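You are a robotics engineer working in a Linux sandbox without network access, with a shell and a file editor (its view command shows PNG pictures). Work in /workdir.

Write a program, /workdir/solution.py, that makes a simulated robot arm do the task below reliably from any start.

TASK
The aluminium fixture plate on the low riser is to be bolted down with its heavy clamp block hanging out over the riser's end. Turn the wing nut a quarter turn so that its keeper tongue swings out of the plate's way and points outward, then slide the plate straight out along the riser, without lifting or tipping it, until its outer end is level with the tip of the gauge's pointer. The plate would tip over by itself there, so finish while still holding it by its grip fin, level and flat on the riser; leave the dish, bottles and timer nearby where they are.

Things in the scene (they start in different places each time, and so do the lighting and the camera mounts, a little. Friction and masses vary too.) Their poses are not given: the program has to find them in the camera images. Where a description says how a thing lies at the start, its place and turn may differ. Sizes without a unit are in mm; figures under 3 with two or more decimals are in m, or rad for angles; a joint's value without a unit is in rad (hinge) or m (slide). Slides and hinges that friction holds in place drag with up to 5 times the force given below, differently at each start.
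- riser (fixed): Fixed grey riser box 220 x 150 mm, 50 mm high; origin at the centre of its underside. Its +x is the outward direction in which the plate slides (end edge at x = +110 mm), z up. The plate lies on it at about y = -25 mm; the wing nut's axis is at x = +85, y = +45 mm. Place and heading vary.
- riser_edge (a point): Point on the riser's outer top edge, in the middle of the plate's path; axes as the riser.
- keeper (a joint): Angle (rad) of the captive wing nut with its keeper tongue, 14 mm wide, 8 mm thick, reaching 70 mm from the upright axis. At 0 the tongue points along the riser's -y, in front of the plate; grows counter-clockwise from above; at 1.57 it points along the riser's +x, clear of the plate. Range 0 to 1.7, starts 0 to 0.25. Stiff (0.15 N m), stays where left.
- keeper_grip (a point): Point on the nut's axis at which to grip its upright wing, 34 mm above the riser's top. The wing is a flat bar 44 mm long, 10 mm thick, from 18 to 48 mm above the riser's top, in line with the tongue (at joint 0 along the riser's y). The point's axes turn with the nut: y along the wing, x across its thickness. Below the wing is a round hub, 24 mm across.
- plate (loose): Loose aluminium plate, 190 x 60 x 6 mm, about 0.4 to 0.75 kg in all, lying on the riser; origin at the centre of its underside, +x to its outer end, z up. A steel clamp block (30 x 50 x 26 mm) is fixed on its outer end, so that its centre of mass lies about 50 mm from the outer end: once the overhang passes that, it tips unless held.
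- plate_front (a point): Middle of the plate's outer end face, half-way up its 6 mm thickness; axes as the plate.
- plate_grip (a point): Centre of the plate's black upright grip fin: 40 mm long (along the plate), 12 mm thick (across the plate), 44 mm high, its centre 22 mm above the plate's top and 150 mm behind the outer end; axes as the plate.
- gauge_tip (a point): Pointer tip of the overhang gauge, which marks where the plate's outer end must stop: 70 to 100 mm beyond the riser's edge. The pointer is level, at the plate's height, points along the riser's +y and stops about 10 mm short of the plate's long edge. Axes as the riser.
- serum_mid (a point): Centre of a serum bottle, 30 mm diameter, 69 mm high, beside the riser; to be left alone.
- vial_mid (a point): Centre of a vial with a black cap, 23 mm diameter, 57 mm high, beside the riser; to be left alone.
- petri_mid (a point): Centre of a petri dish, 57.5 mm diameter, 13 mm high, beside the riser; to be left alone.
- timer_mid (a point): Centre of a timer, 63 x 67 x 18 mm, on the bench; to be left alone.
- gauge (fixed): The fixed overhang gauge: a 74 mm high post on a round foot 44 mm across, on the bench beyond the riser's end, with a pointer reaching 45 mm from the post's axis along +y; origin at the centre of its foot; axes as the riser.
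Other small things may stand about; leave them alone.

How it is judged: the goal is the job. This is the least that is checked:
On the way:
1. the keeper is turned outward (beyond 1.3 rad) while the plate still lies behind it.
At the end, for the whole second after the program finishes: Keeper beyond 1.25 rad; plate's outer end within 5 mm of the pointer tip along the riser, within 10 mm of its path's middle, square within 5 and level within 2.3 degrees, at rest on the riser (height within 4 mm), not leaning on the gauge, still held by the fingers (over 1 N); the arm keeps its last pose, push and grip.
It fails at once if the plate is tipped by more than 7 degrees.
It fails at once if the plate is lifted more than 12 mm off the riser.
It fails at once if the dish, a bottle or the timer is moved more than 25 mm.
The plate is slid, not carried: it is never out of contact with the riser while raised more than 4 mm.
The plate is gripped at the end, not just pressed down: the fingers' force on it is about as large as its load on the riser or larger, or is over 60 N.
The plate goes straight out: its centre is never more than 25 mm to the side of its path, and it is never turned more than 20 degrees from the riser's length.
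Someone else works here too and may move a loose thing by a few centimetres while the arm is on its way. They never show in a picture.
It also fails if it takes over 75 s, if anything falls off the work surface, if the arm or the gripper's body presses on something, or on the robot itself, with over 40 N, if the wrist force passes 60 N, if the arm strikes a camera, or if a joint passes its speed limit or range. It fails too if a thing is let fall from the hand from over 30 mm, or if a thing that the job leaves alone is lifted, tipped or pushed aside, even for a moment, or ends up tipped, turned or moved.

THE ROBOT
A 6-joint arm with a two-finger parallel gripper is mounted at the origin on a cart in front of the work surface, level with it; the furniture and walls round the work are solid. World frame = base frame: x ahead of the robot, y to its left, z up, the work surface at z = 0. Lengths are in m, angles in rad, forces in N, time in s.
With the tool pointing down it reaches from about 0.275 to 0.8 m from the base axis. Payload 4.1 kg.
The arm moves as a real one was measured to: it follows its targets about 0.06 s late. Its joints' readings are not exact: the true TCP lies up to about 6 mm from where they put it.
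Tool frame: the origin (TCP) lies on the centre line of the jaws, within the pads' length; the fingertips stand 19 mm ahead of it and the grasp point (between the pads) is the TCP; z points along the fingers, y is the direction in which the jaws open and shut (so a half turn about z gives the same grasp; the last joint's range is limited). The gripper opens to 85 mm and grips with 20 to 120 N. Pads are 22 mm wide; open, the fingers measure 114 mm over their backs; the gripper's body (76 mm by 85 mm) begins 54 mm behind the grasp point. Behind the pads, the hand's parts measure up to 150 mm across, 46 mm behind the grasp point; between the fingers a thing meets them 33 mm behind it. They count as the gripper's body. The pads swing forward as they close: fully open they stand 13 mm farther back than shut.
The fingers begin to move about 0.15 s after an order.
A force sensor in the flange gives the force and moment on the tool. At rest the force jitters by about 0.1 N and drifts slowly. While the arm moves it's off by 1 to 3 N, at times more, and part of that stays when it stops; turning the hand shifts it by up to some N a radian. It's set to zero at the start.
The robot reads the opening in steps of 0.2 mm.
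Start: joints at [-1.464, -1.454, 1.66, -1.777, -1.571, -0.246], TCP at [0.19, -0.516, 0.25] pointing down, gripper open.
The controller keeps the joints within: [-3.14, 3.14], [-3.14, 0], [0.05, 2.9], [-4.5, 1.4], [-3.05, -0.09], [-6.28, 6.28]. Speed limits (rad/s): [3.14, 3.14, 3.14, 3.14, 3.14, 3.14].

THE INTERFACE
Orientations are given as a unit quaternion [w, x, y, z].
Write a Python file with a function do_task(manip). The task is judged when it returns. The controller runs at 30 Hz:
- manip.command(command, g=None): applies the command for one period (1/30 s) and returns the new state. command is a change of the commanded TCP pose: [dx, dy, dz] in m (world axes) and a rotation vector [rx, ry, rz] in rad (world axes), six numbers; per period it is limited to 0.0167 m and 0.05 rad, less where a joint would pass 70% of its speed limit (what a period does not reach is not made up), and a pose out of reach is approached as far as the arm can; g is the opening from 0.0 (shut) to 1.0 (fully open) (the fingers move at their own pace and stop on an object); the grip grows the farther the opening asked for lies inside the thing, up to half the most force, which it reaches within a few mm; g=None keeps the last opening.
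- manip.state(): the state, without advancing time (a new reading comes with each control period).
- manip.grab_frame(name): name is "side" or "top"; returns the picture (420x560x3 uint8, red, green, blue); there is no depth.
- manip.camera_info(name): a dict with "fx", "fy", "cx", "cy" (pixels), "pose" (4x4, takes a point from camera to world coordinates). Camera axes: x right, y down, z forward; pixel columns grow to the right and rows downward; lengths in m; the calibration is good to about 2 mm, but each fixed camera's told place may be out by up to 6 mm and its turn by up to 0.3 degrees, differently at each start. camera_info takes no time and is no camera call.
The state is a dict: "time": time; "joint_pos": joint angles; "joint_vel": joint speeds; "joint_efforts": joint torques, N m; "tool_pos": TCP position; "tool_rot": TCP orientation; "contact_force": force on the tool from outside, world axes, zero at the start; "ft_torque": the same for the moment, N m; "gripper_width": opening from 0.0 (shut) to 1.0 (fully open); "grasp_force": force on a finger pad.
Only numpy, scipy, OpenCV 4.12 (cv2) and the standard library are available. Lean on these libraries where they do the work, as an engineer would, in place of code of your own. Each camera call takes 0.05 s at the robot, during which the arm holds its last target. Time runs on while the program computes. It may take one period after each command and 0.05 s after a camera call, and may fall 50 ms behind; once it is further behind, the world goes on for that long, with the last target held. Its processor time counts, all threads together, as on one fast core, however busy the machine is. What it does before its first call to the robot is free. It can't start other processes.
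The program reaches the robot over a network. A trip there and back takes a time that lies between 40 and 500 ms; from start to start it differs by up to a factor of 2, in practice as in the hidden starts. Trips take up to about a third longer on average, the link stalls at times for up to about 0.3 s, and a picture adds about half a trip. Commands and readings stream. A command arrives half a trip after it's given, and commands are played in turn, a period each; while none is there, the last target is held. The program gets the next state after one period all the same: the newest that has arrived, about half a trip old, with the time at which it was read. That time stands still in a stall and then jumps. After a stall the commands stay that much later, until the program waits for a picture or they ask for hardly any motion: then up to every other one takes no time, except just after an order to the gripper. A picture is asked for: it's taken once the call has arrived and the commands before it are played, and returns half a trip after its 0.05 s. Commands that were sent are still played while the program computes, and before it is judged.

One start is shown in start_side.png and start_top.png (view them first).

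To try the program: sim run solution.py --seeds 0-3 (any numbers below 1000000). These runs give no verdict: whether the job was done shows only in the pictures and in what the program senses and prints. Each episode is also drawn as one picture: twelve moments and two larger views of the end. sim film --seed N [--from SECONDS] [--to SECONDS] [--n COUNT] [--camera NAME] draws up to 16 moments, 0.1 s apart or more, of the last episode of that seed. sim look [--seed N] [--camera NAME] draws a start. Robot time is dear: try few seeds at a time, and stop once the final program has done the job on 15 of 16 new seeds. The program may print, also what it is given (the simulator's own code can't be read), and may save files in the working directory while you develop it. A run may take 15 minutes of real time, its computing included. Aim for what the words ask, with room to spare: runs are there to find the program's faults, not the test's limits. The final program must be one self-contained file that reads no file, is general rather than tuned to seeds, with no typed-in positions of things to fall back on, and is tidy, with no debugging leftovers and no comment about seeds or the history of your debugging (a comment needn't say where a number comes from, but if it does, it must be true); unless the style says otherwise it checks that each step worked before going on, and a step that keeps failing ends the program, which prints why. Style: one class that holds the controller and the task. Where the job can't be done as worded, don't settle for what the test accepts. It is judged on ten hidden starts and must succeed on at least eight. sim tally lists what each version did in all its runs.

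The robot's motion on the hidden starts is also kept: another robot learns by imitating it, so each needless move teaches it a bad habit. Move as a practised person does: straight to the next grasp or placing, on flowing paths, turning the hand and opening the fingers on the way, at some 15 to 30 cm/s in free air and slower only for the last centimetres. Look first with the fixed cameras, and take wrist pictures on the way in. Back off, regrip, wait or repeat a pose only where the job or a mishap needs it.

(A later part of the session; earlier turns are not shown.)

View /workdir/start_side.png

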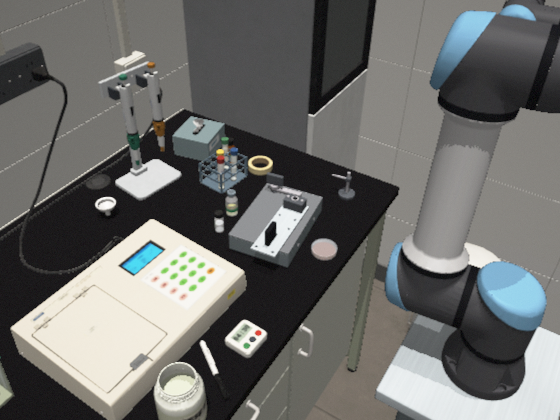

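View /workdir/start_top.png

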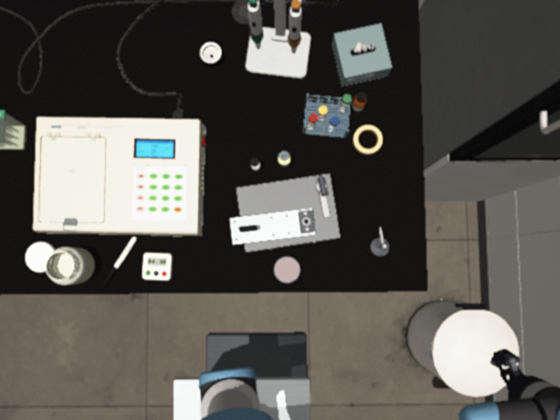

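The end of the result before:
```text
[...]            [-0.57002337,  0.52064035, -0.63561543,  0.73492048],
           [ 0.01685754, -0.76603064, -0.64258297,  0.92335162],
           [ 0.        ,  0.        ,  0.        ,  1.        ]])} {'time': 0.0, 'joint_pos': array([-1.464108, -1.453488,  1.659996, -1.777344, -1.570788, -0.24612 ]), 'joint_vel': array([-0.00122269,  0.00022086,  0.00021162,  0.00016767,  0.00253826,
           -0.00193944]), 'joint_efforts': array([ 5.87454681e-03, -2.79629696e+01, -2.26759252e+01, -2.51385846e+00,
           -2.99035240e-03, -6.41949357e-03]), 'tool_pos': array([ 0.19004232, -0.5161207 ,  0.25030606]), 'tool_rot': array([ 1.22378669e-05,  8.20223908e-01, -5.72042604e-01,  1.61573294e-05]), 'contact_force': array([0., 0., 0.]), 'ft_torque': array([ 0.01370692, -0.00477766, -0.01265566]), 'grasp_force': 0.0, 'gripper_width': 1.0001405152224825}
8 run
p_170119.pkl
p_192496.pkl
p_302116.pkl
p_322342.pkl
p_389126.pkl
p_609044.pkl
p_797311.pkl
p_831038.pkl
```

```bash
cd /workdir; cat > viz.py <<'E'
import numpy as np, pickle, cv2, glob
keys=['192496','170119','797311','322342','389126','831038','609044','302116']
def proj(info,P):
    T=np.linalg.inv(info['pose']); c=P@T[:3,:3].T+T[:3,3]
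    return np.stack([info['fx']*c[...,0]/c[...,2]+info['cx'],info['fy']*c[...,1]/c[...,2]+info['cy']],-1)
if __name__=='__main__':
  for n in ('top','side'):
    t=[]
    for k in keys:
        d=pickle.load(open(f'data/p_{k}.pkl','rb'))
        u,v=proj(d[n+'_info'],np.array([.46,-.19,.05])).astype(int)
        t.append(cv2.resize(d[n][v-65:v+65,u-100:u+100],None,fx=4,fy=4,interpolation=cv2.INTER_CUBIC))
    for j in (0,1):
        s=t[4*j:4*j+4]
        cv2.imwrite(f'pics/crop_{n}{j}.png',np.vstack([np.hstack(s[:2]),np.hstack(s[2:])])[...,::-1])
  print((d['top'].astype(float)-d['top2']).std())
E
python viz.py
```

View /workdir/pics/crop_top0.png

View /workdir/pics/crop_top1.png

View /workdir/pics/crop_side0.png

View /workdir/pics/crop_side1.png

```text
1.3348329097457727
```

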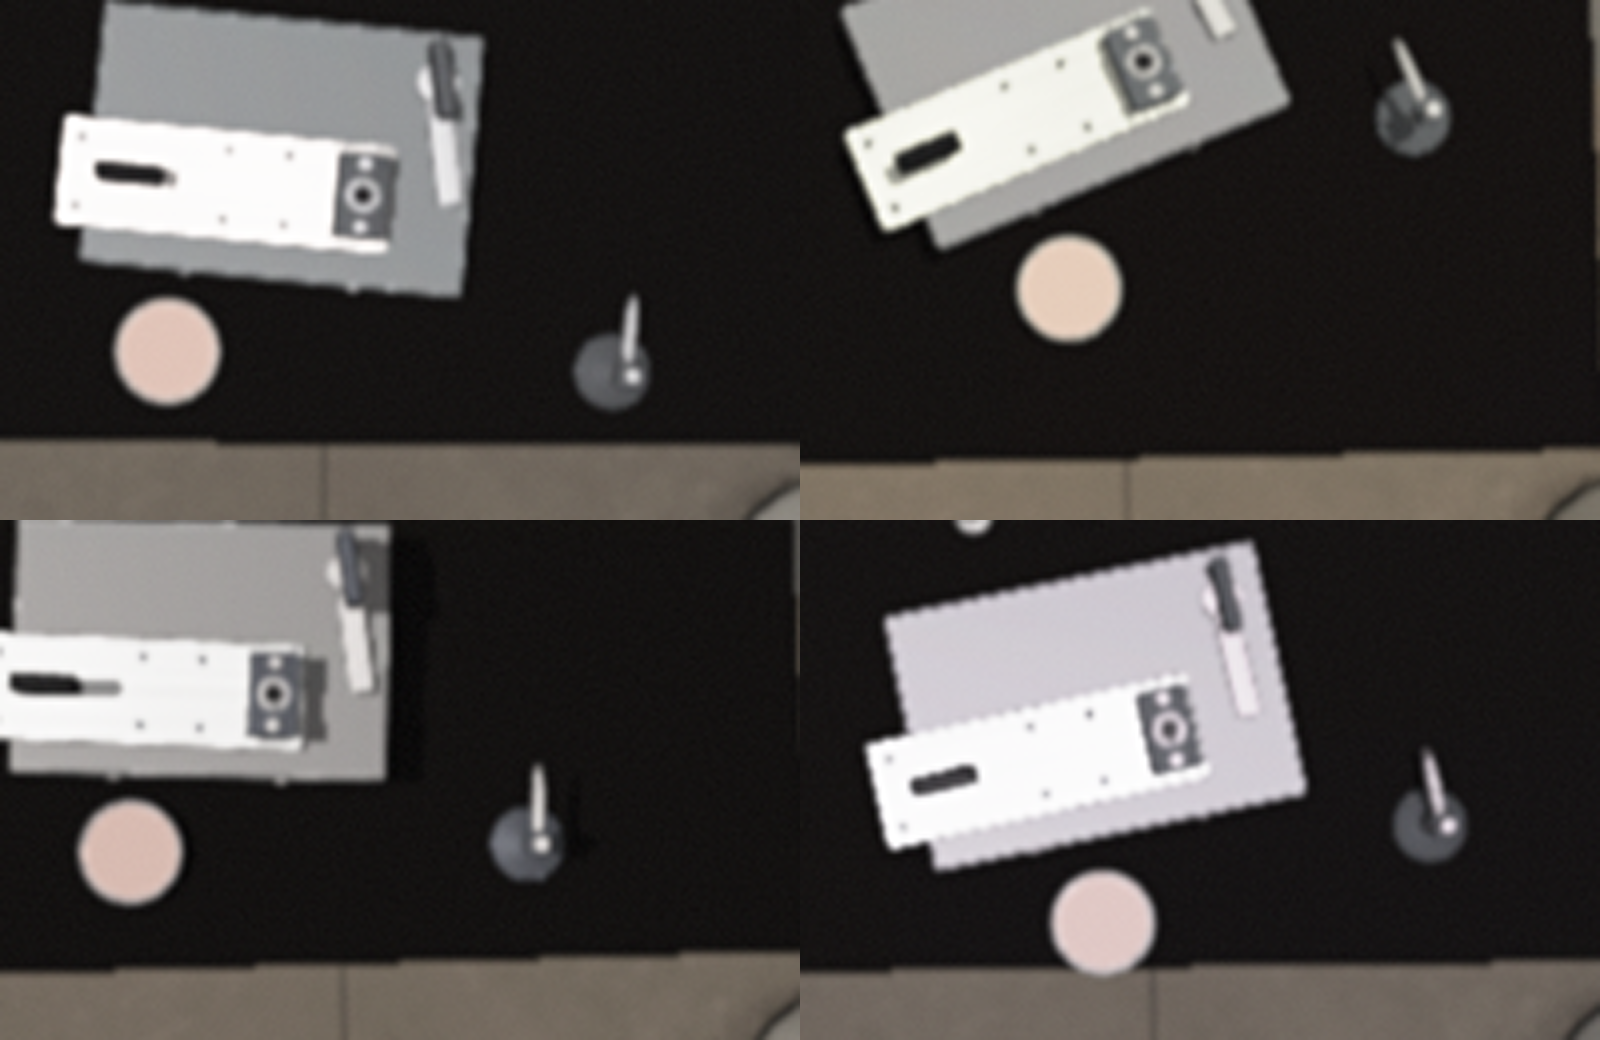

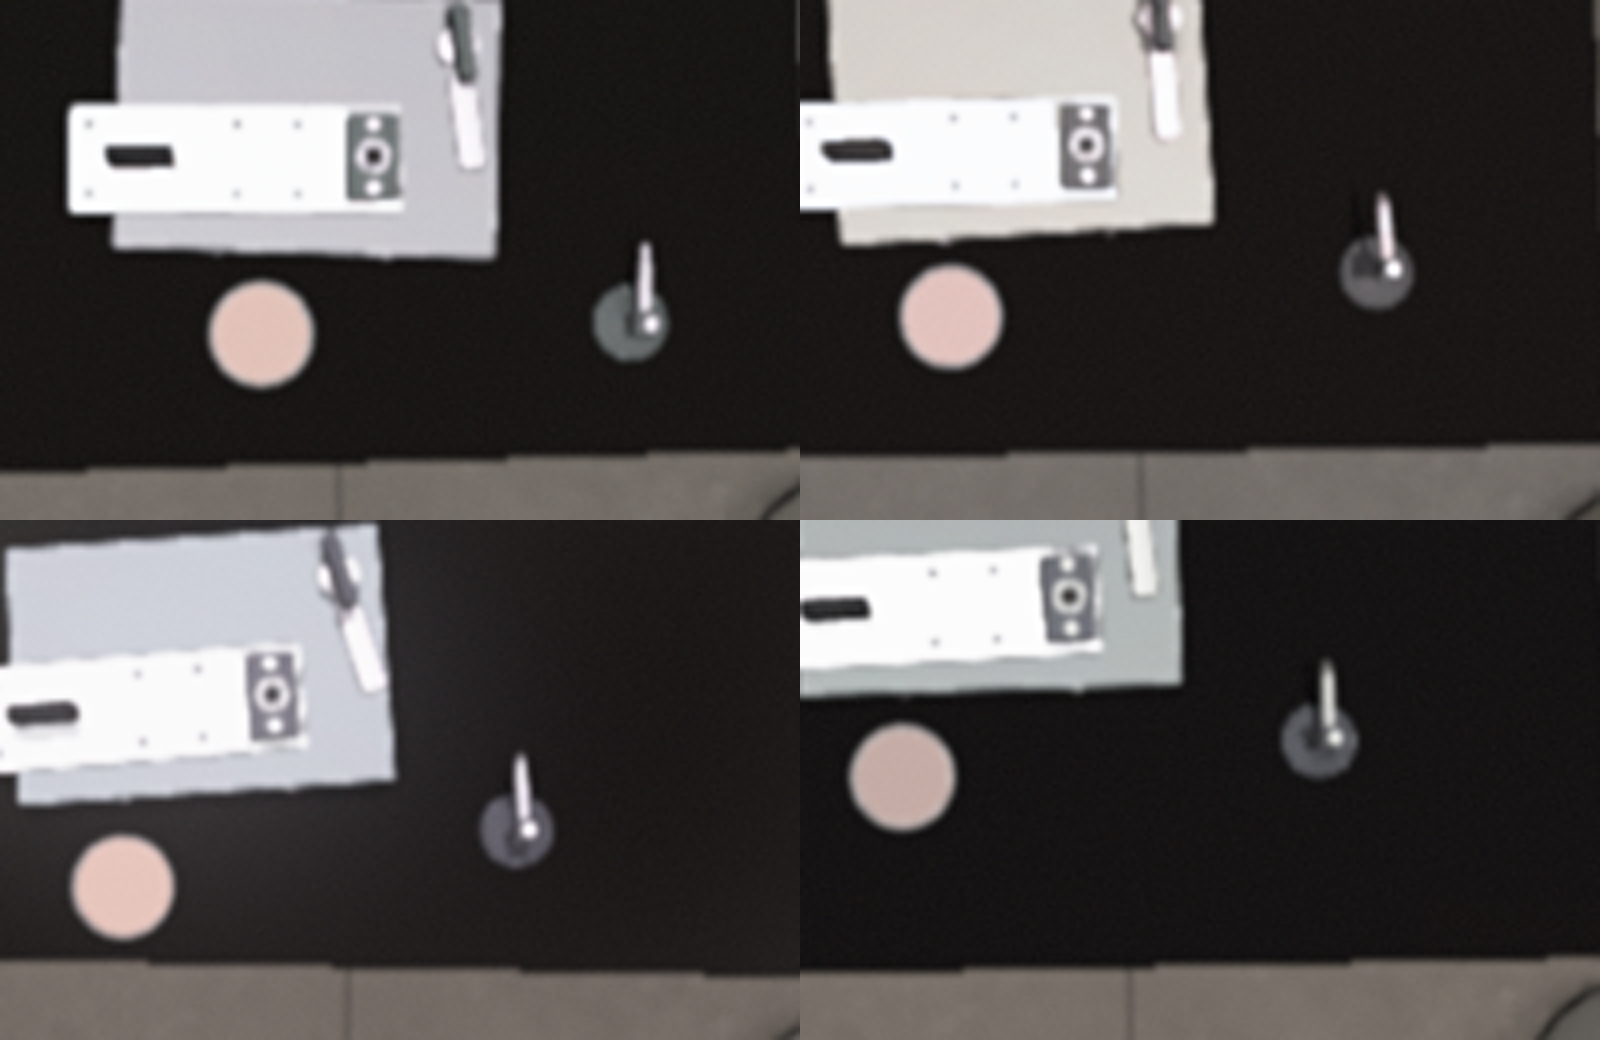

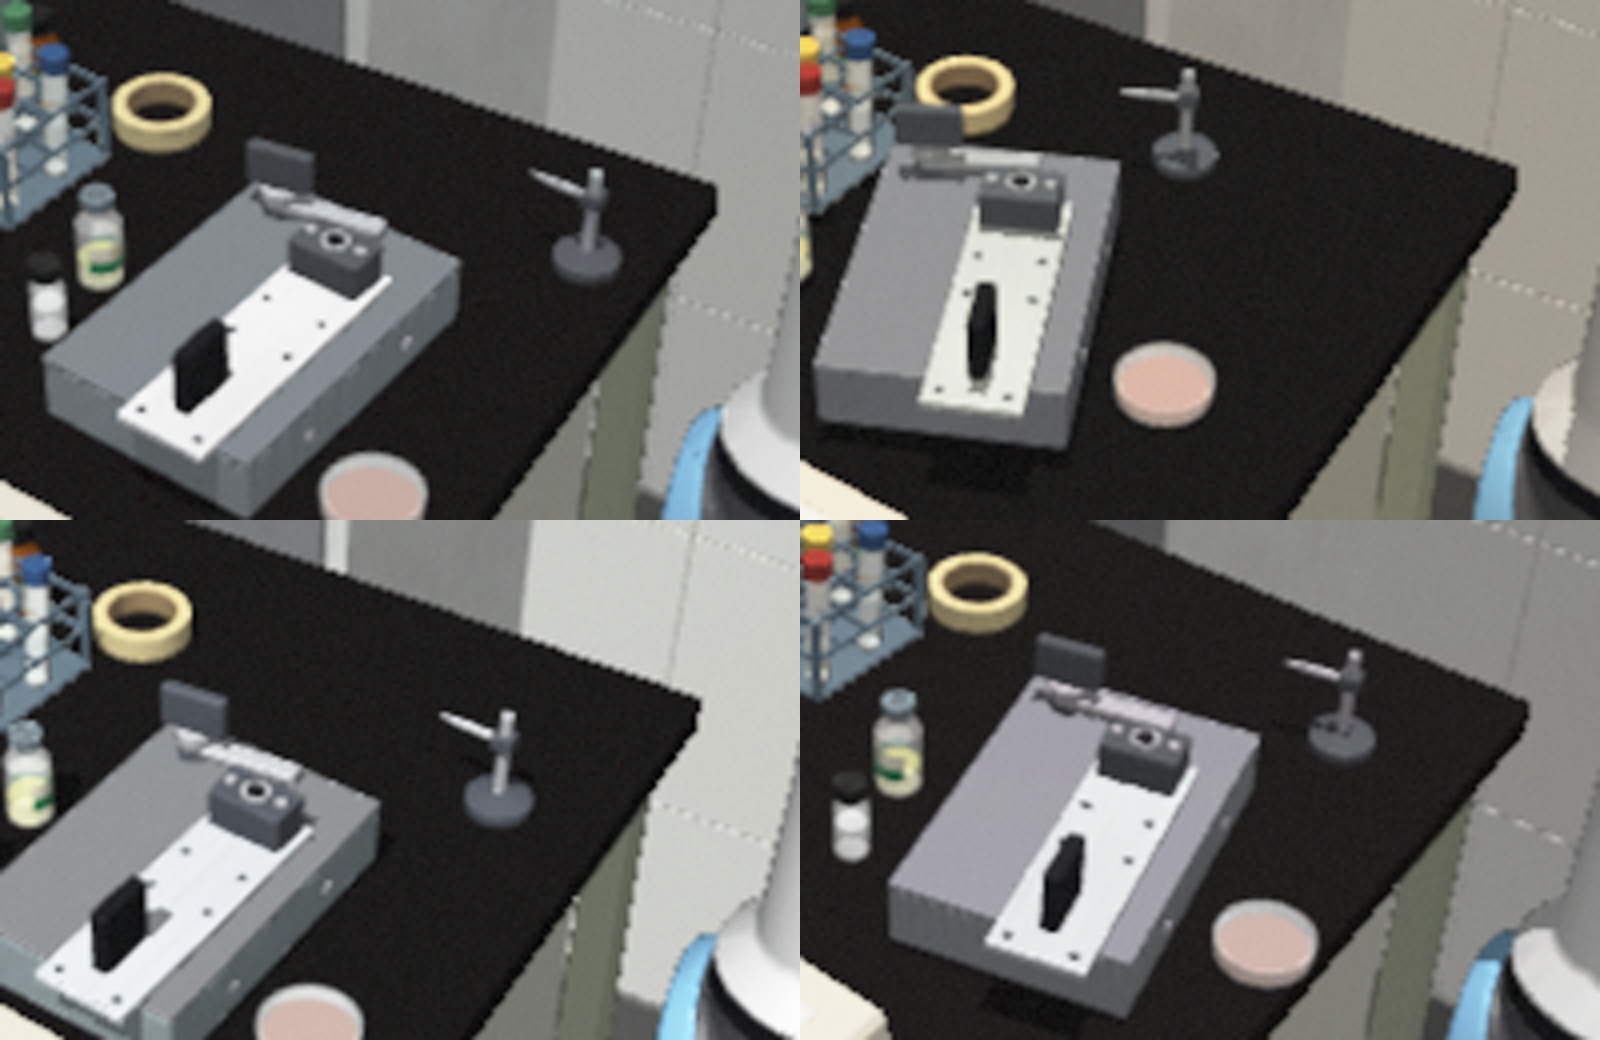

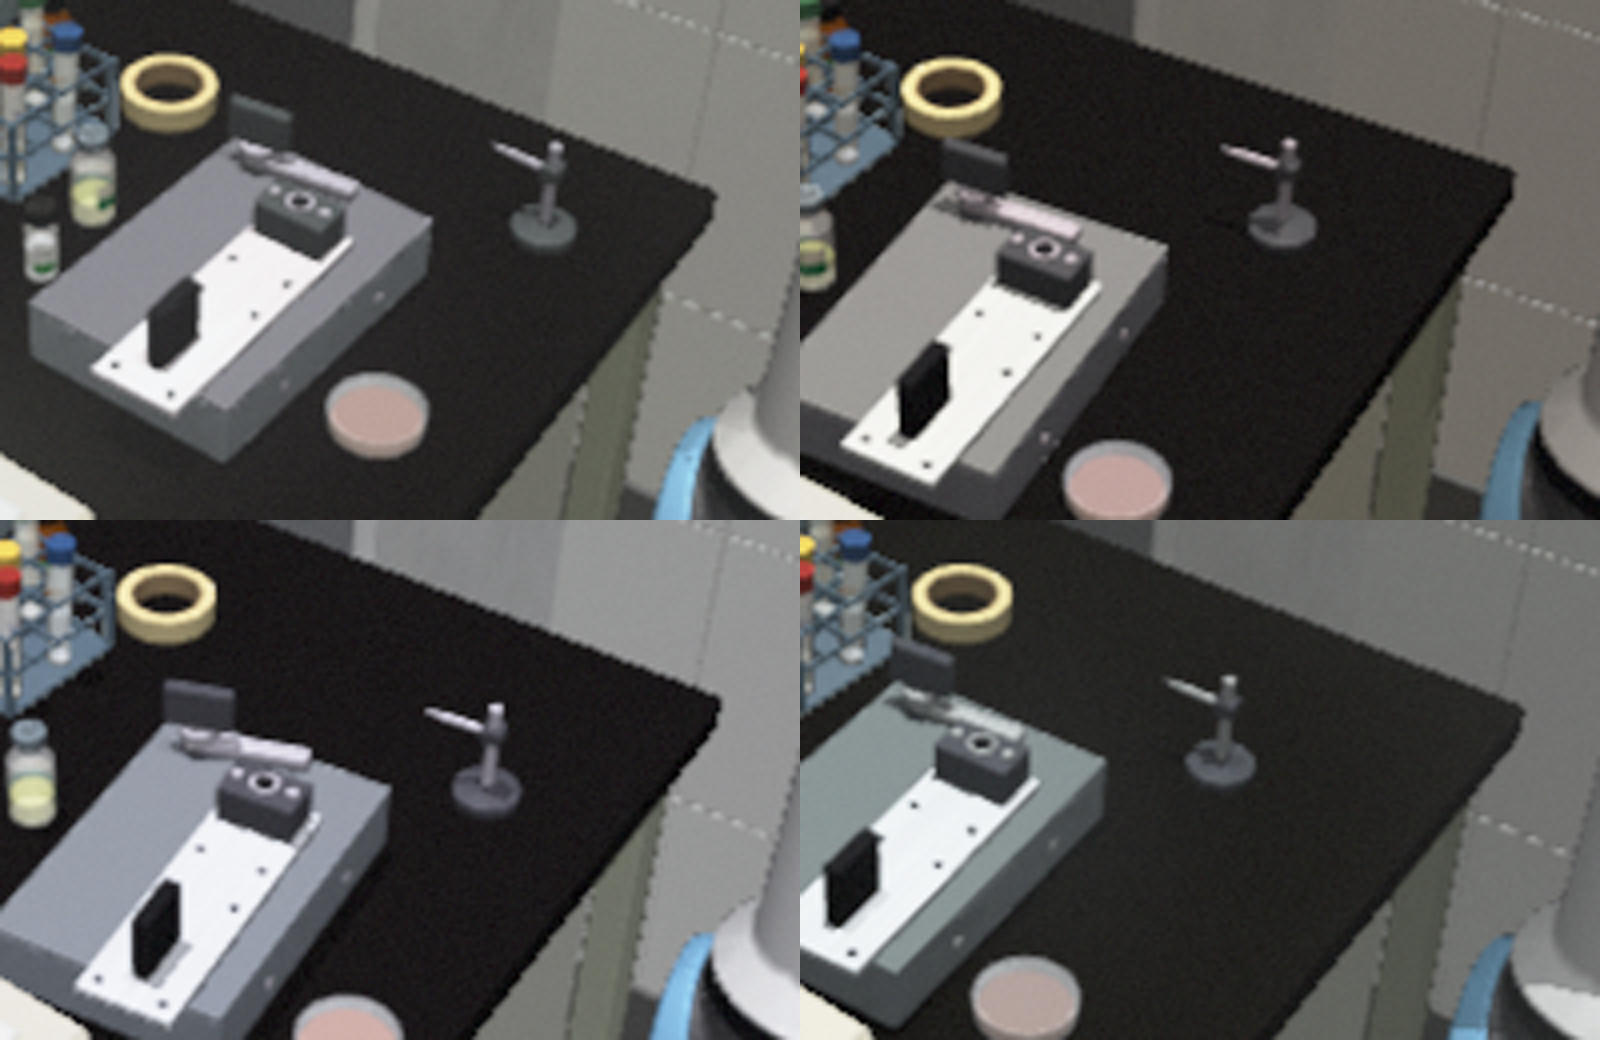

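```bash
cd /workdir; cat > vis0.py <<'E'
import numpy as np, cv2, pickle, time
from scipy.optimize import least_squares
from scipy.ndimage import map_coordinates
from viz import keys, proj
def place(pose,P):
    c,s=np.cos(pose[2]),np.sin(pose[2]); P=np.asarray(P,float)
    return P@np.array([[c,s,0],[-s,c,0],[0,0,1]])+[pose[0],pose[1],0]
def rect(img,info,pose,xr,yr,z,res):
    X,Y=np.meshgrid(np.arange(*xr,res),np.arange(*yr,res))
    uv=proj(info,place(pose,np.stack([X,Y,0*X+z],-1))).astype(np.float32)
    return cv2.remap(img,uv[...,0],uv[...,1],cv2.INTER_CUBIC)
def coarse(g,info):
    res=.004; im=rect(g,info,(0,0,0),(.15,.9),(-.6,.45),.05,res); im=np.sqrt(np.maximum(im,0))
    a=np.arange(-40,41)*res; X,Y=np.meshgrid(a,a); best=(-1,)
    for yaw in np.radians(np.arange(-180,180,6)):
        c,s=np.cos(yaw),np.sin(yaw); x,y=c*X+s*Y,-s*X+c*Y
        box=lambda cx,cy,l,w:(abs(x-cx)<l/2)&(abs(y-cy)<w/2)
        t=np.full(X.shape,4,np.float32); t[box(0,0,.22,.15)]=13; t[box(-.04,-.025,.19,.06)]=16
        t[box(-.095,-.025,.04,.012)]=5; t[box(.04,-.025,.03,.05)]=10
        r=cv2.matchTemplate(im,t,cv2.TM_CCOEFF_NORMED); _,v,_,l=cv2.minMaxLoc(r)
        if v>best[0]: best=(v,.15+(l[0]+40)*res,-.6+(l[1]+40)*res,yaw)
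    return best
def outline(pts,z,sign,step=.004):
    P=[];T=[]
    for a,b in pts:
        a,b=np.array(a),np.array(b); n=max(2,int(np.linalg.norm(b-a)/step))
        for t in (np.arange(n)+.5)/n: P.append([*(a+t*(b-a)),z]); d=(b-a)/np.linalg.norm(b-a); T.append([d[1]*sign,-d[0]*sign,0])
    return np.array(P),np.array(T)
def fit(g,info,f,p0,reach=(6,3,2)):
    p=np.array(p0,float)
    for R in reach:
        P,N=f(p); uv=proj(info,P); n=proj(info,P+N*1e-3)-uv; n/=np.linalg.norm(n,axis=1)[:,None]
        s=np.arange(-R-.5,R+.51,.25); q=uv[:,None]+s[None,:,None]*n[:,None]
        pr=map_coordinates(g,[q[...,1],q[...,0]],order=1); gr=pr[:,:-4]-pr[:,4:]; s=s[2:-2]
        k=gr.argmax(1); pk=gr.max(1); w=np.maximum(gr-.5*pk[:,None],0)*(abs(s-s[k][:,None])<1.6)
        ok=pk>8; off=(w*s).sum(1)/np.maximum(w.sum(1),1e-6); tgt=uv+off[:,None]*n
        r=least_squares(lambda p:((proj(info,f(p)[0])-tgt)*n).sum(1)[ok],p,loss='cauchy',f_scale=.5,x_scale='jac'); p=r.x
    return p,r.fun
def boxe(l,w): 
    c=[(-l/2,-w/2),(l/2,-w/2),(l/2,w/2),(-l/2,w/2)]; return list(zip(c,c[1:]+c[:1]))
if __name__=='__main__':
  out=[];out2=[]
  for k in keys:
    d=pickle.load(open(f'data/p_{k}.pkl','rb')); g=cv2.cvtColor(d['top'],cv2.COLOR_RGB2GRAY).astype(np.float32); info=d['top_info']
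    t=time.time(); b=coarse(g,info); t=time.time()-t
    P,N=outline(boxe(.22,.15),.05,1); m=~((P[:,0]<-.109)&(P[:,1]>-.062)&(P[:,1]<.012)); P,N=P[m],N[m]
    f=lambda p:(place(p,P+N*np.array([p[3],p[4],0])),place((0,0,p[2]),N))
    p,r=fit(g,info,f,[*b[1:],0,0]); 
    gs=cv2.cvtColor(d['side'],cv2.COLOR_RGB2GRAY).astype(np.float32)
    print(k,round(t,2),np.round(b,3),np.round(p,4),r.std().round(2))
    out.append(rect(d['top'],info,p,(-.16,.24),(-.14,.09),.056,.0005)[::-1])
    out2.append(rect(d['side'],d['side_info'],p,(-.16,.24),(-.14,.09),.056,.0005)[::-1])
  cv2.imwrite('pics/r.png',np.vstack([np.hstack(out[i:i+2]) for i in (0,2,4,6)])[...,::-1])
  cv2.imwrite('pics/r2.png',np.vstack([np.hstack(out2[i:i+2]) for i in (0,2,4,6)])[...,::-1])
E
python vis0.py
```

View /workdir/pics/r.png

View /workdir/pics/r2.png

```text
192496 0.06 [ 0.871  0.526 -0.124 -1.676] [ 5.2530e-01 -1.1960e-01 -1.6655e+00  7.0000e-04  9.0000e-04] 0.2
170119 0.05 [ 0.815  0.578 -0.112 -1.257] [ 5.8170e-01 -1.1200e-01 -1.1961e+00  5.0000e-04  8.0000e-04] 0.11
797311 0.05 [ 0.863  0.542 -0.076 -1.676] [ 5.4480e-01 -7.2600e-02 -1.6261e+00  8.0000e-04  1.1000e-03] 0.24
322342 0.05 [ 0.883  0.506 -0.124 -1.361] [ 5.0610e-01 -1.2620e-01 -1.3774e+00  1.0000e-03  1.2000e-03] 0.12
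389126 0.05 [ 0.879  0.542 -0.136 -1.676] [ 5.4330e-01 -1.3670e-01 -1.6328e+00  2.0000e-04  6.0000e-04] 0.19
831038 0.05 [ 0.891  0.554 -0.084 -1.571] [ 5.5560e-01 -8.3100e-02 -1.5303e+00  3.0000e-04  9.0000e-04] 0.2
609044 0.05 [ 0.887  0.53  -0.068 -1.466] [ 5.2840e-01 -6.8400e-02 -1.4795e+00  7.0000e-04  1.0000e-03] 0.18
302116 0.05 [ 0.855  0.59  -0.068 -1.571] [ 5.9130e-01 -6.6700e-02 -1.5545e+00  6.0000e-04  1.0000e-03] 0.2
```

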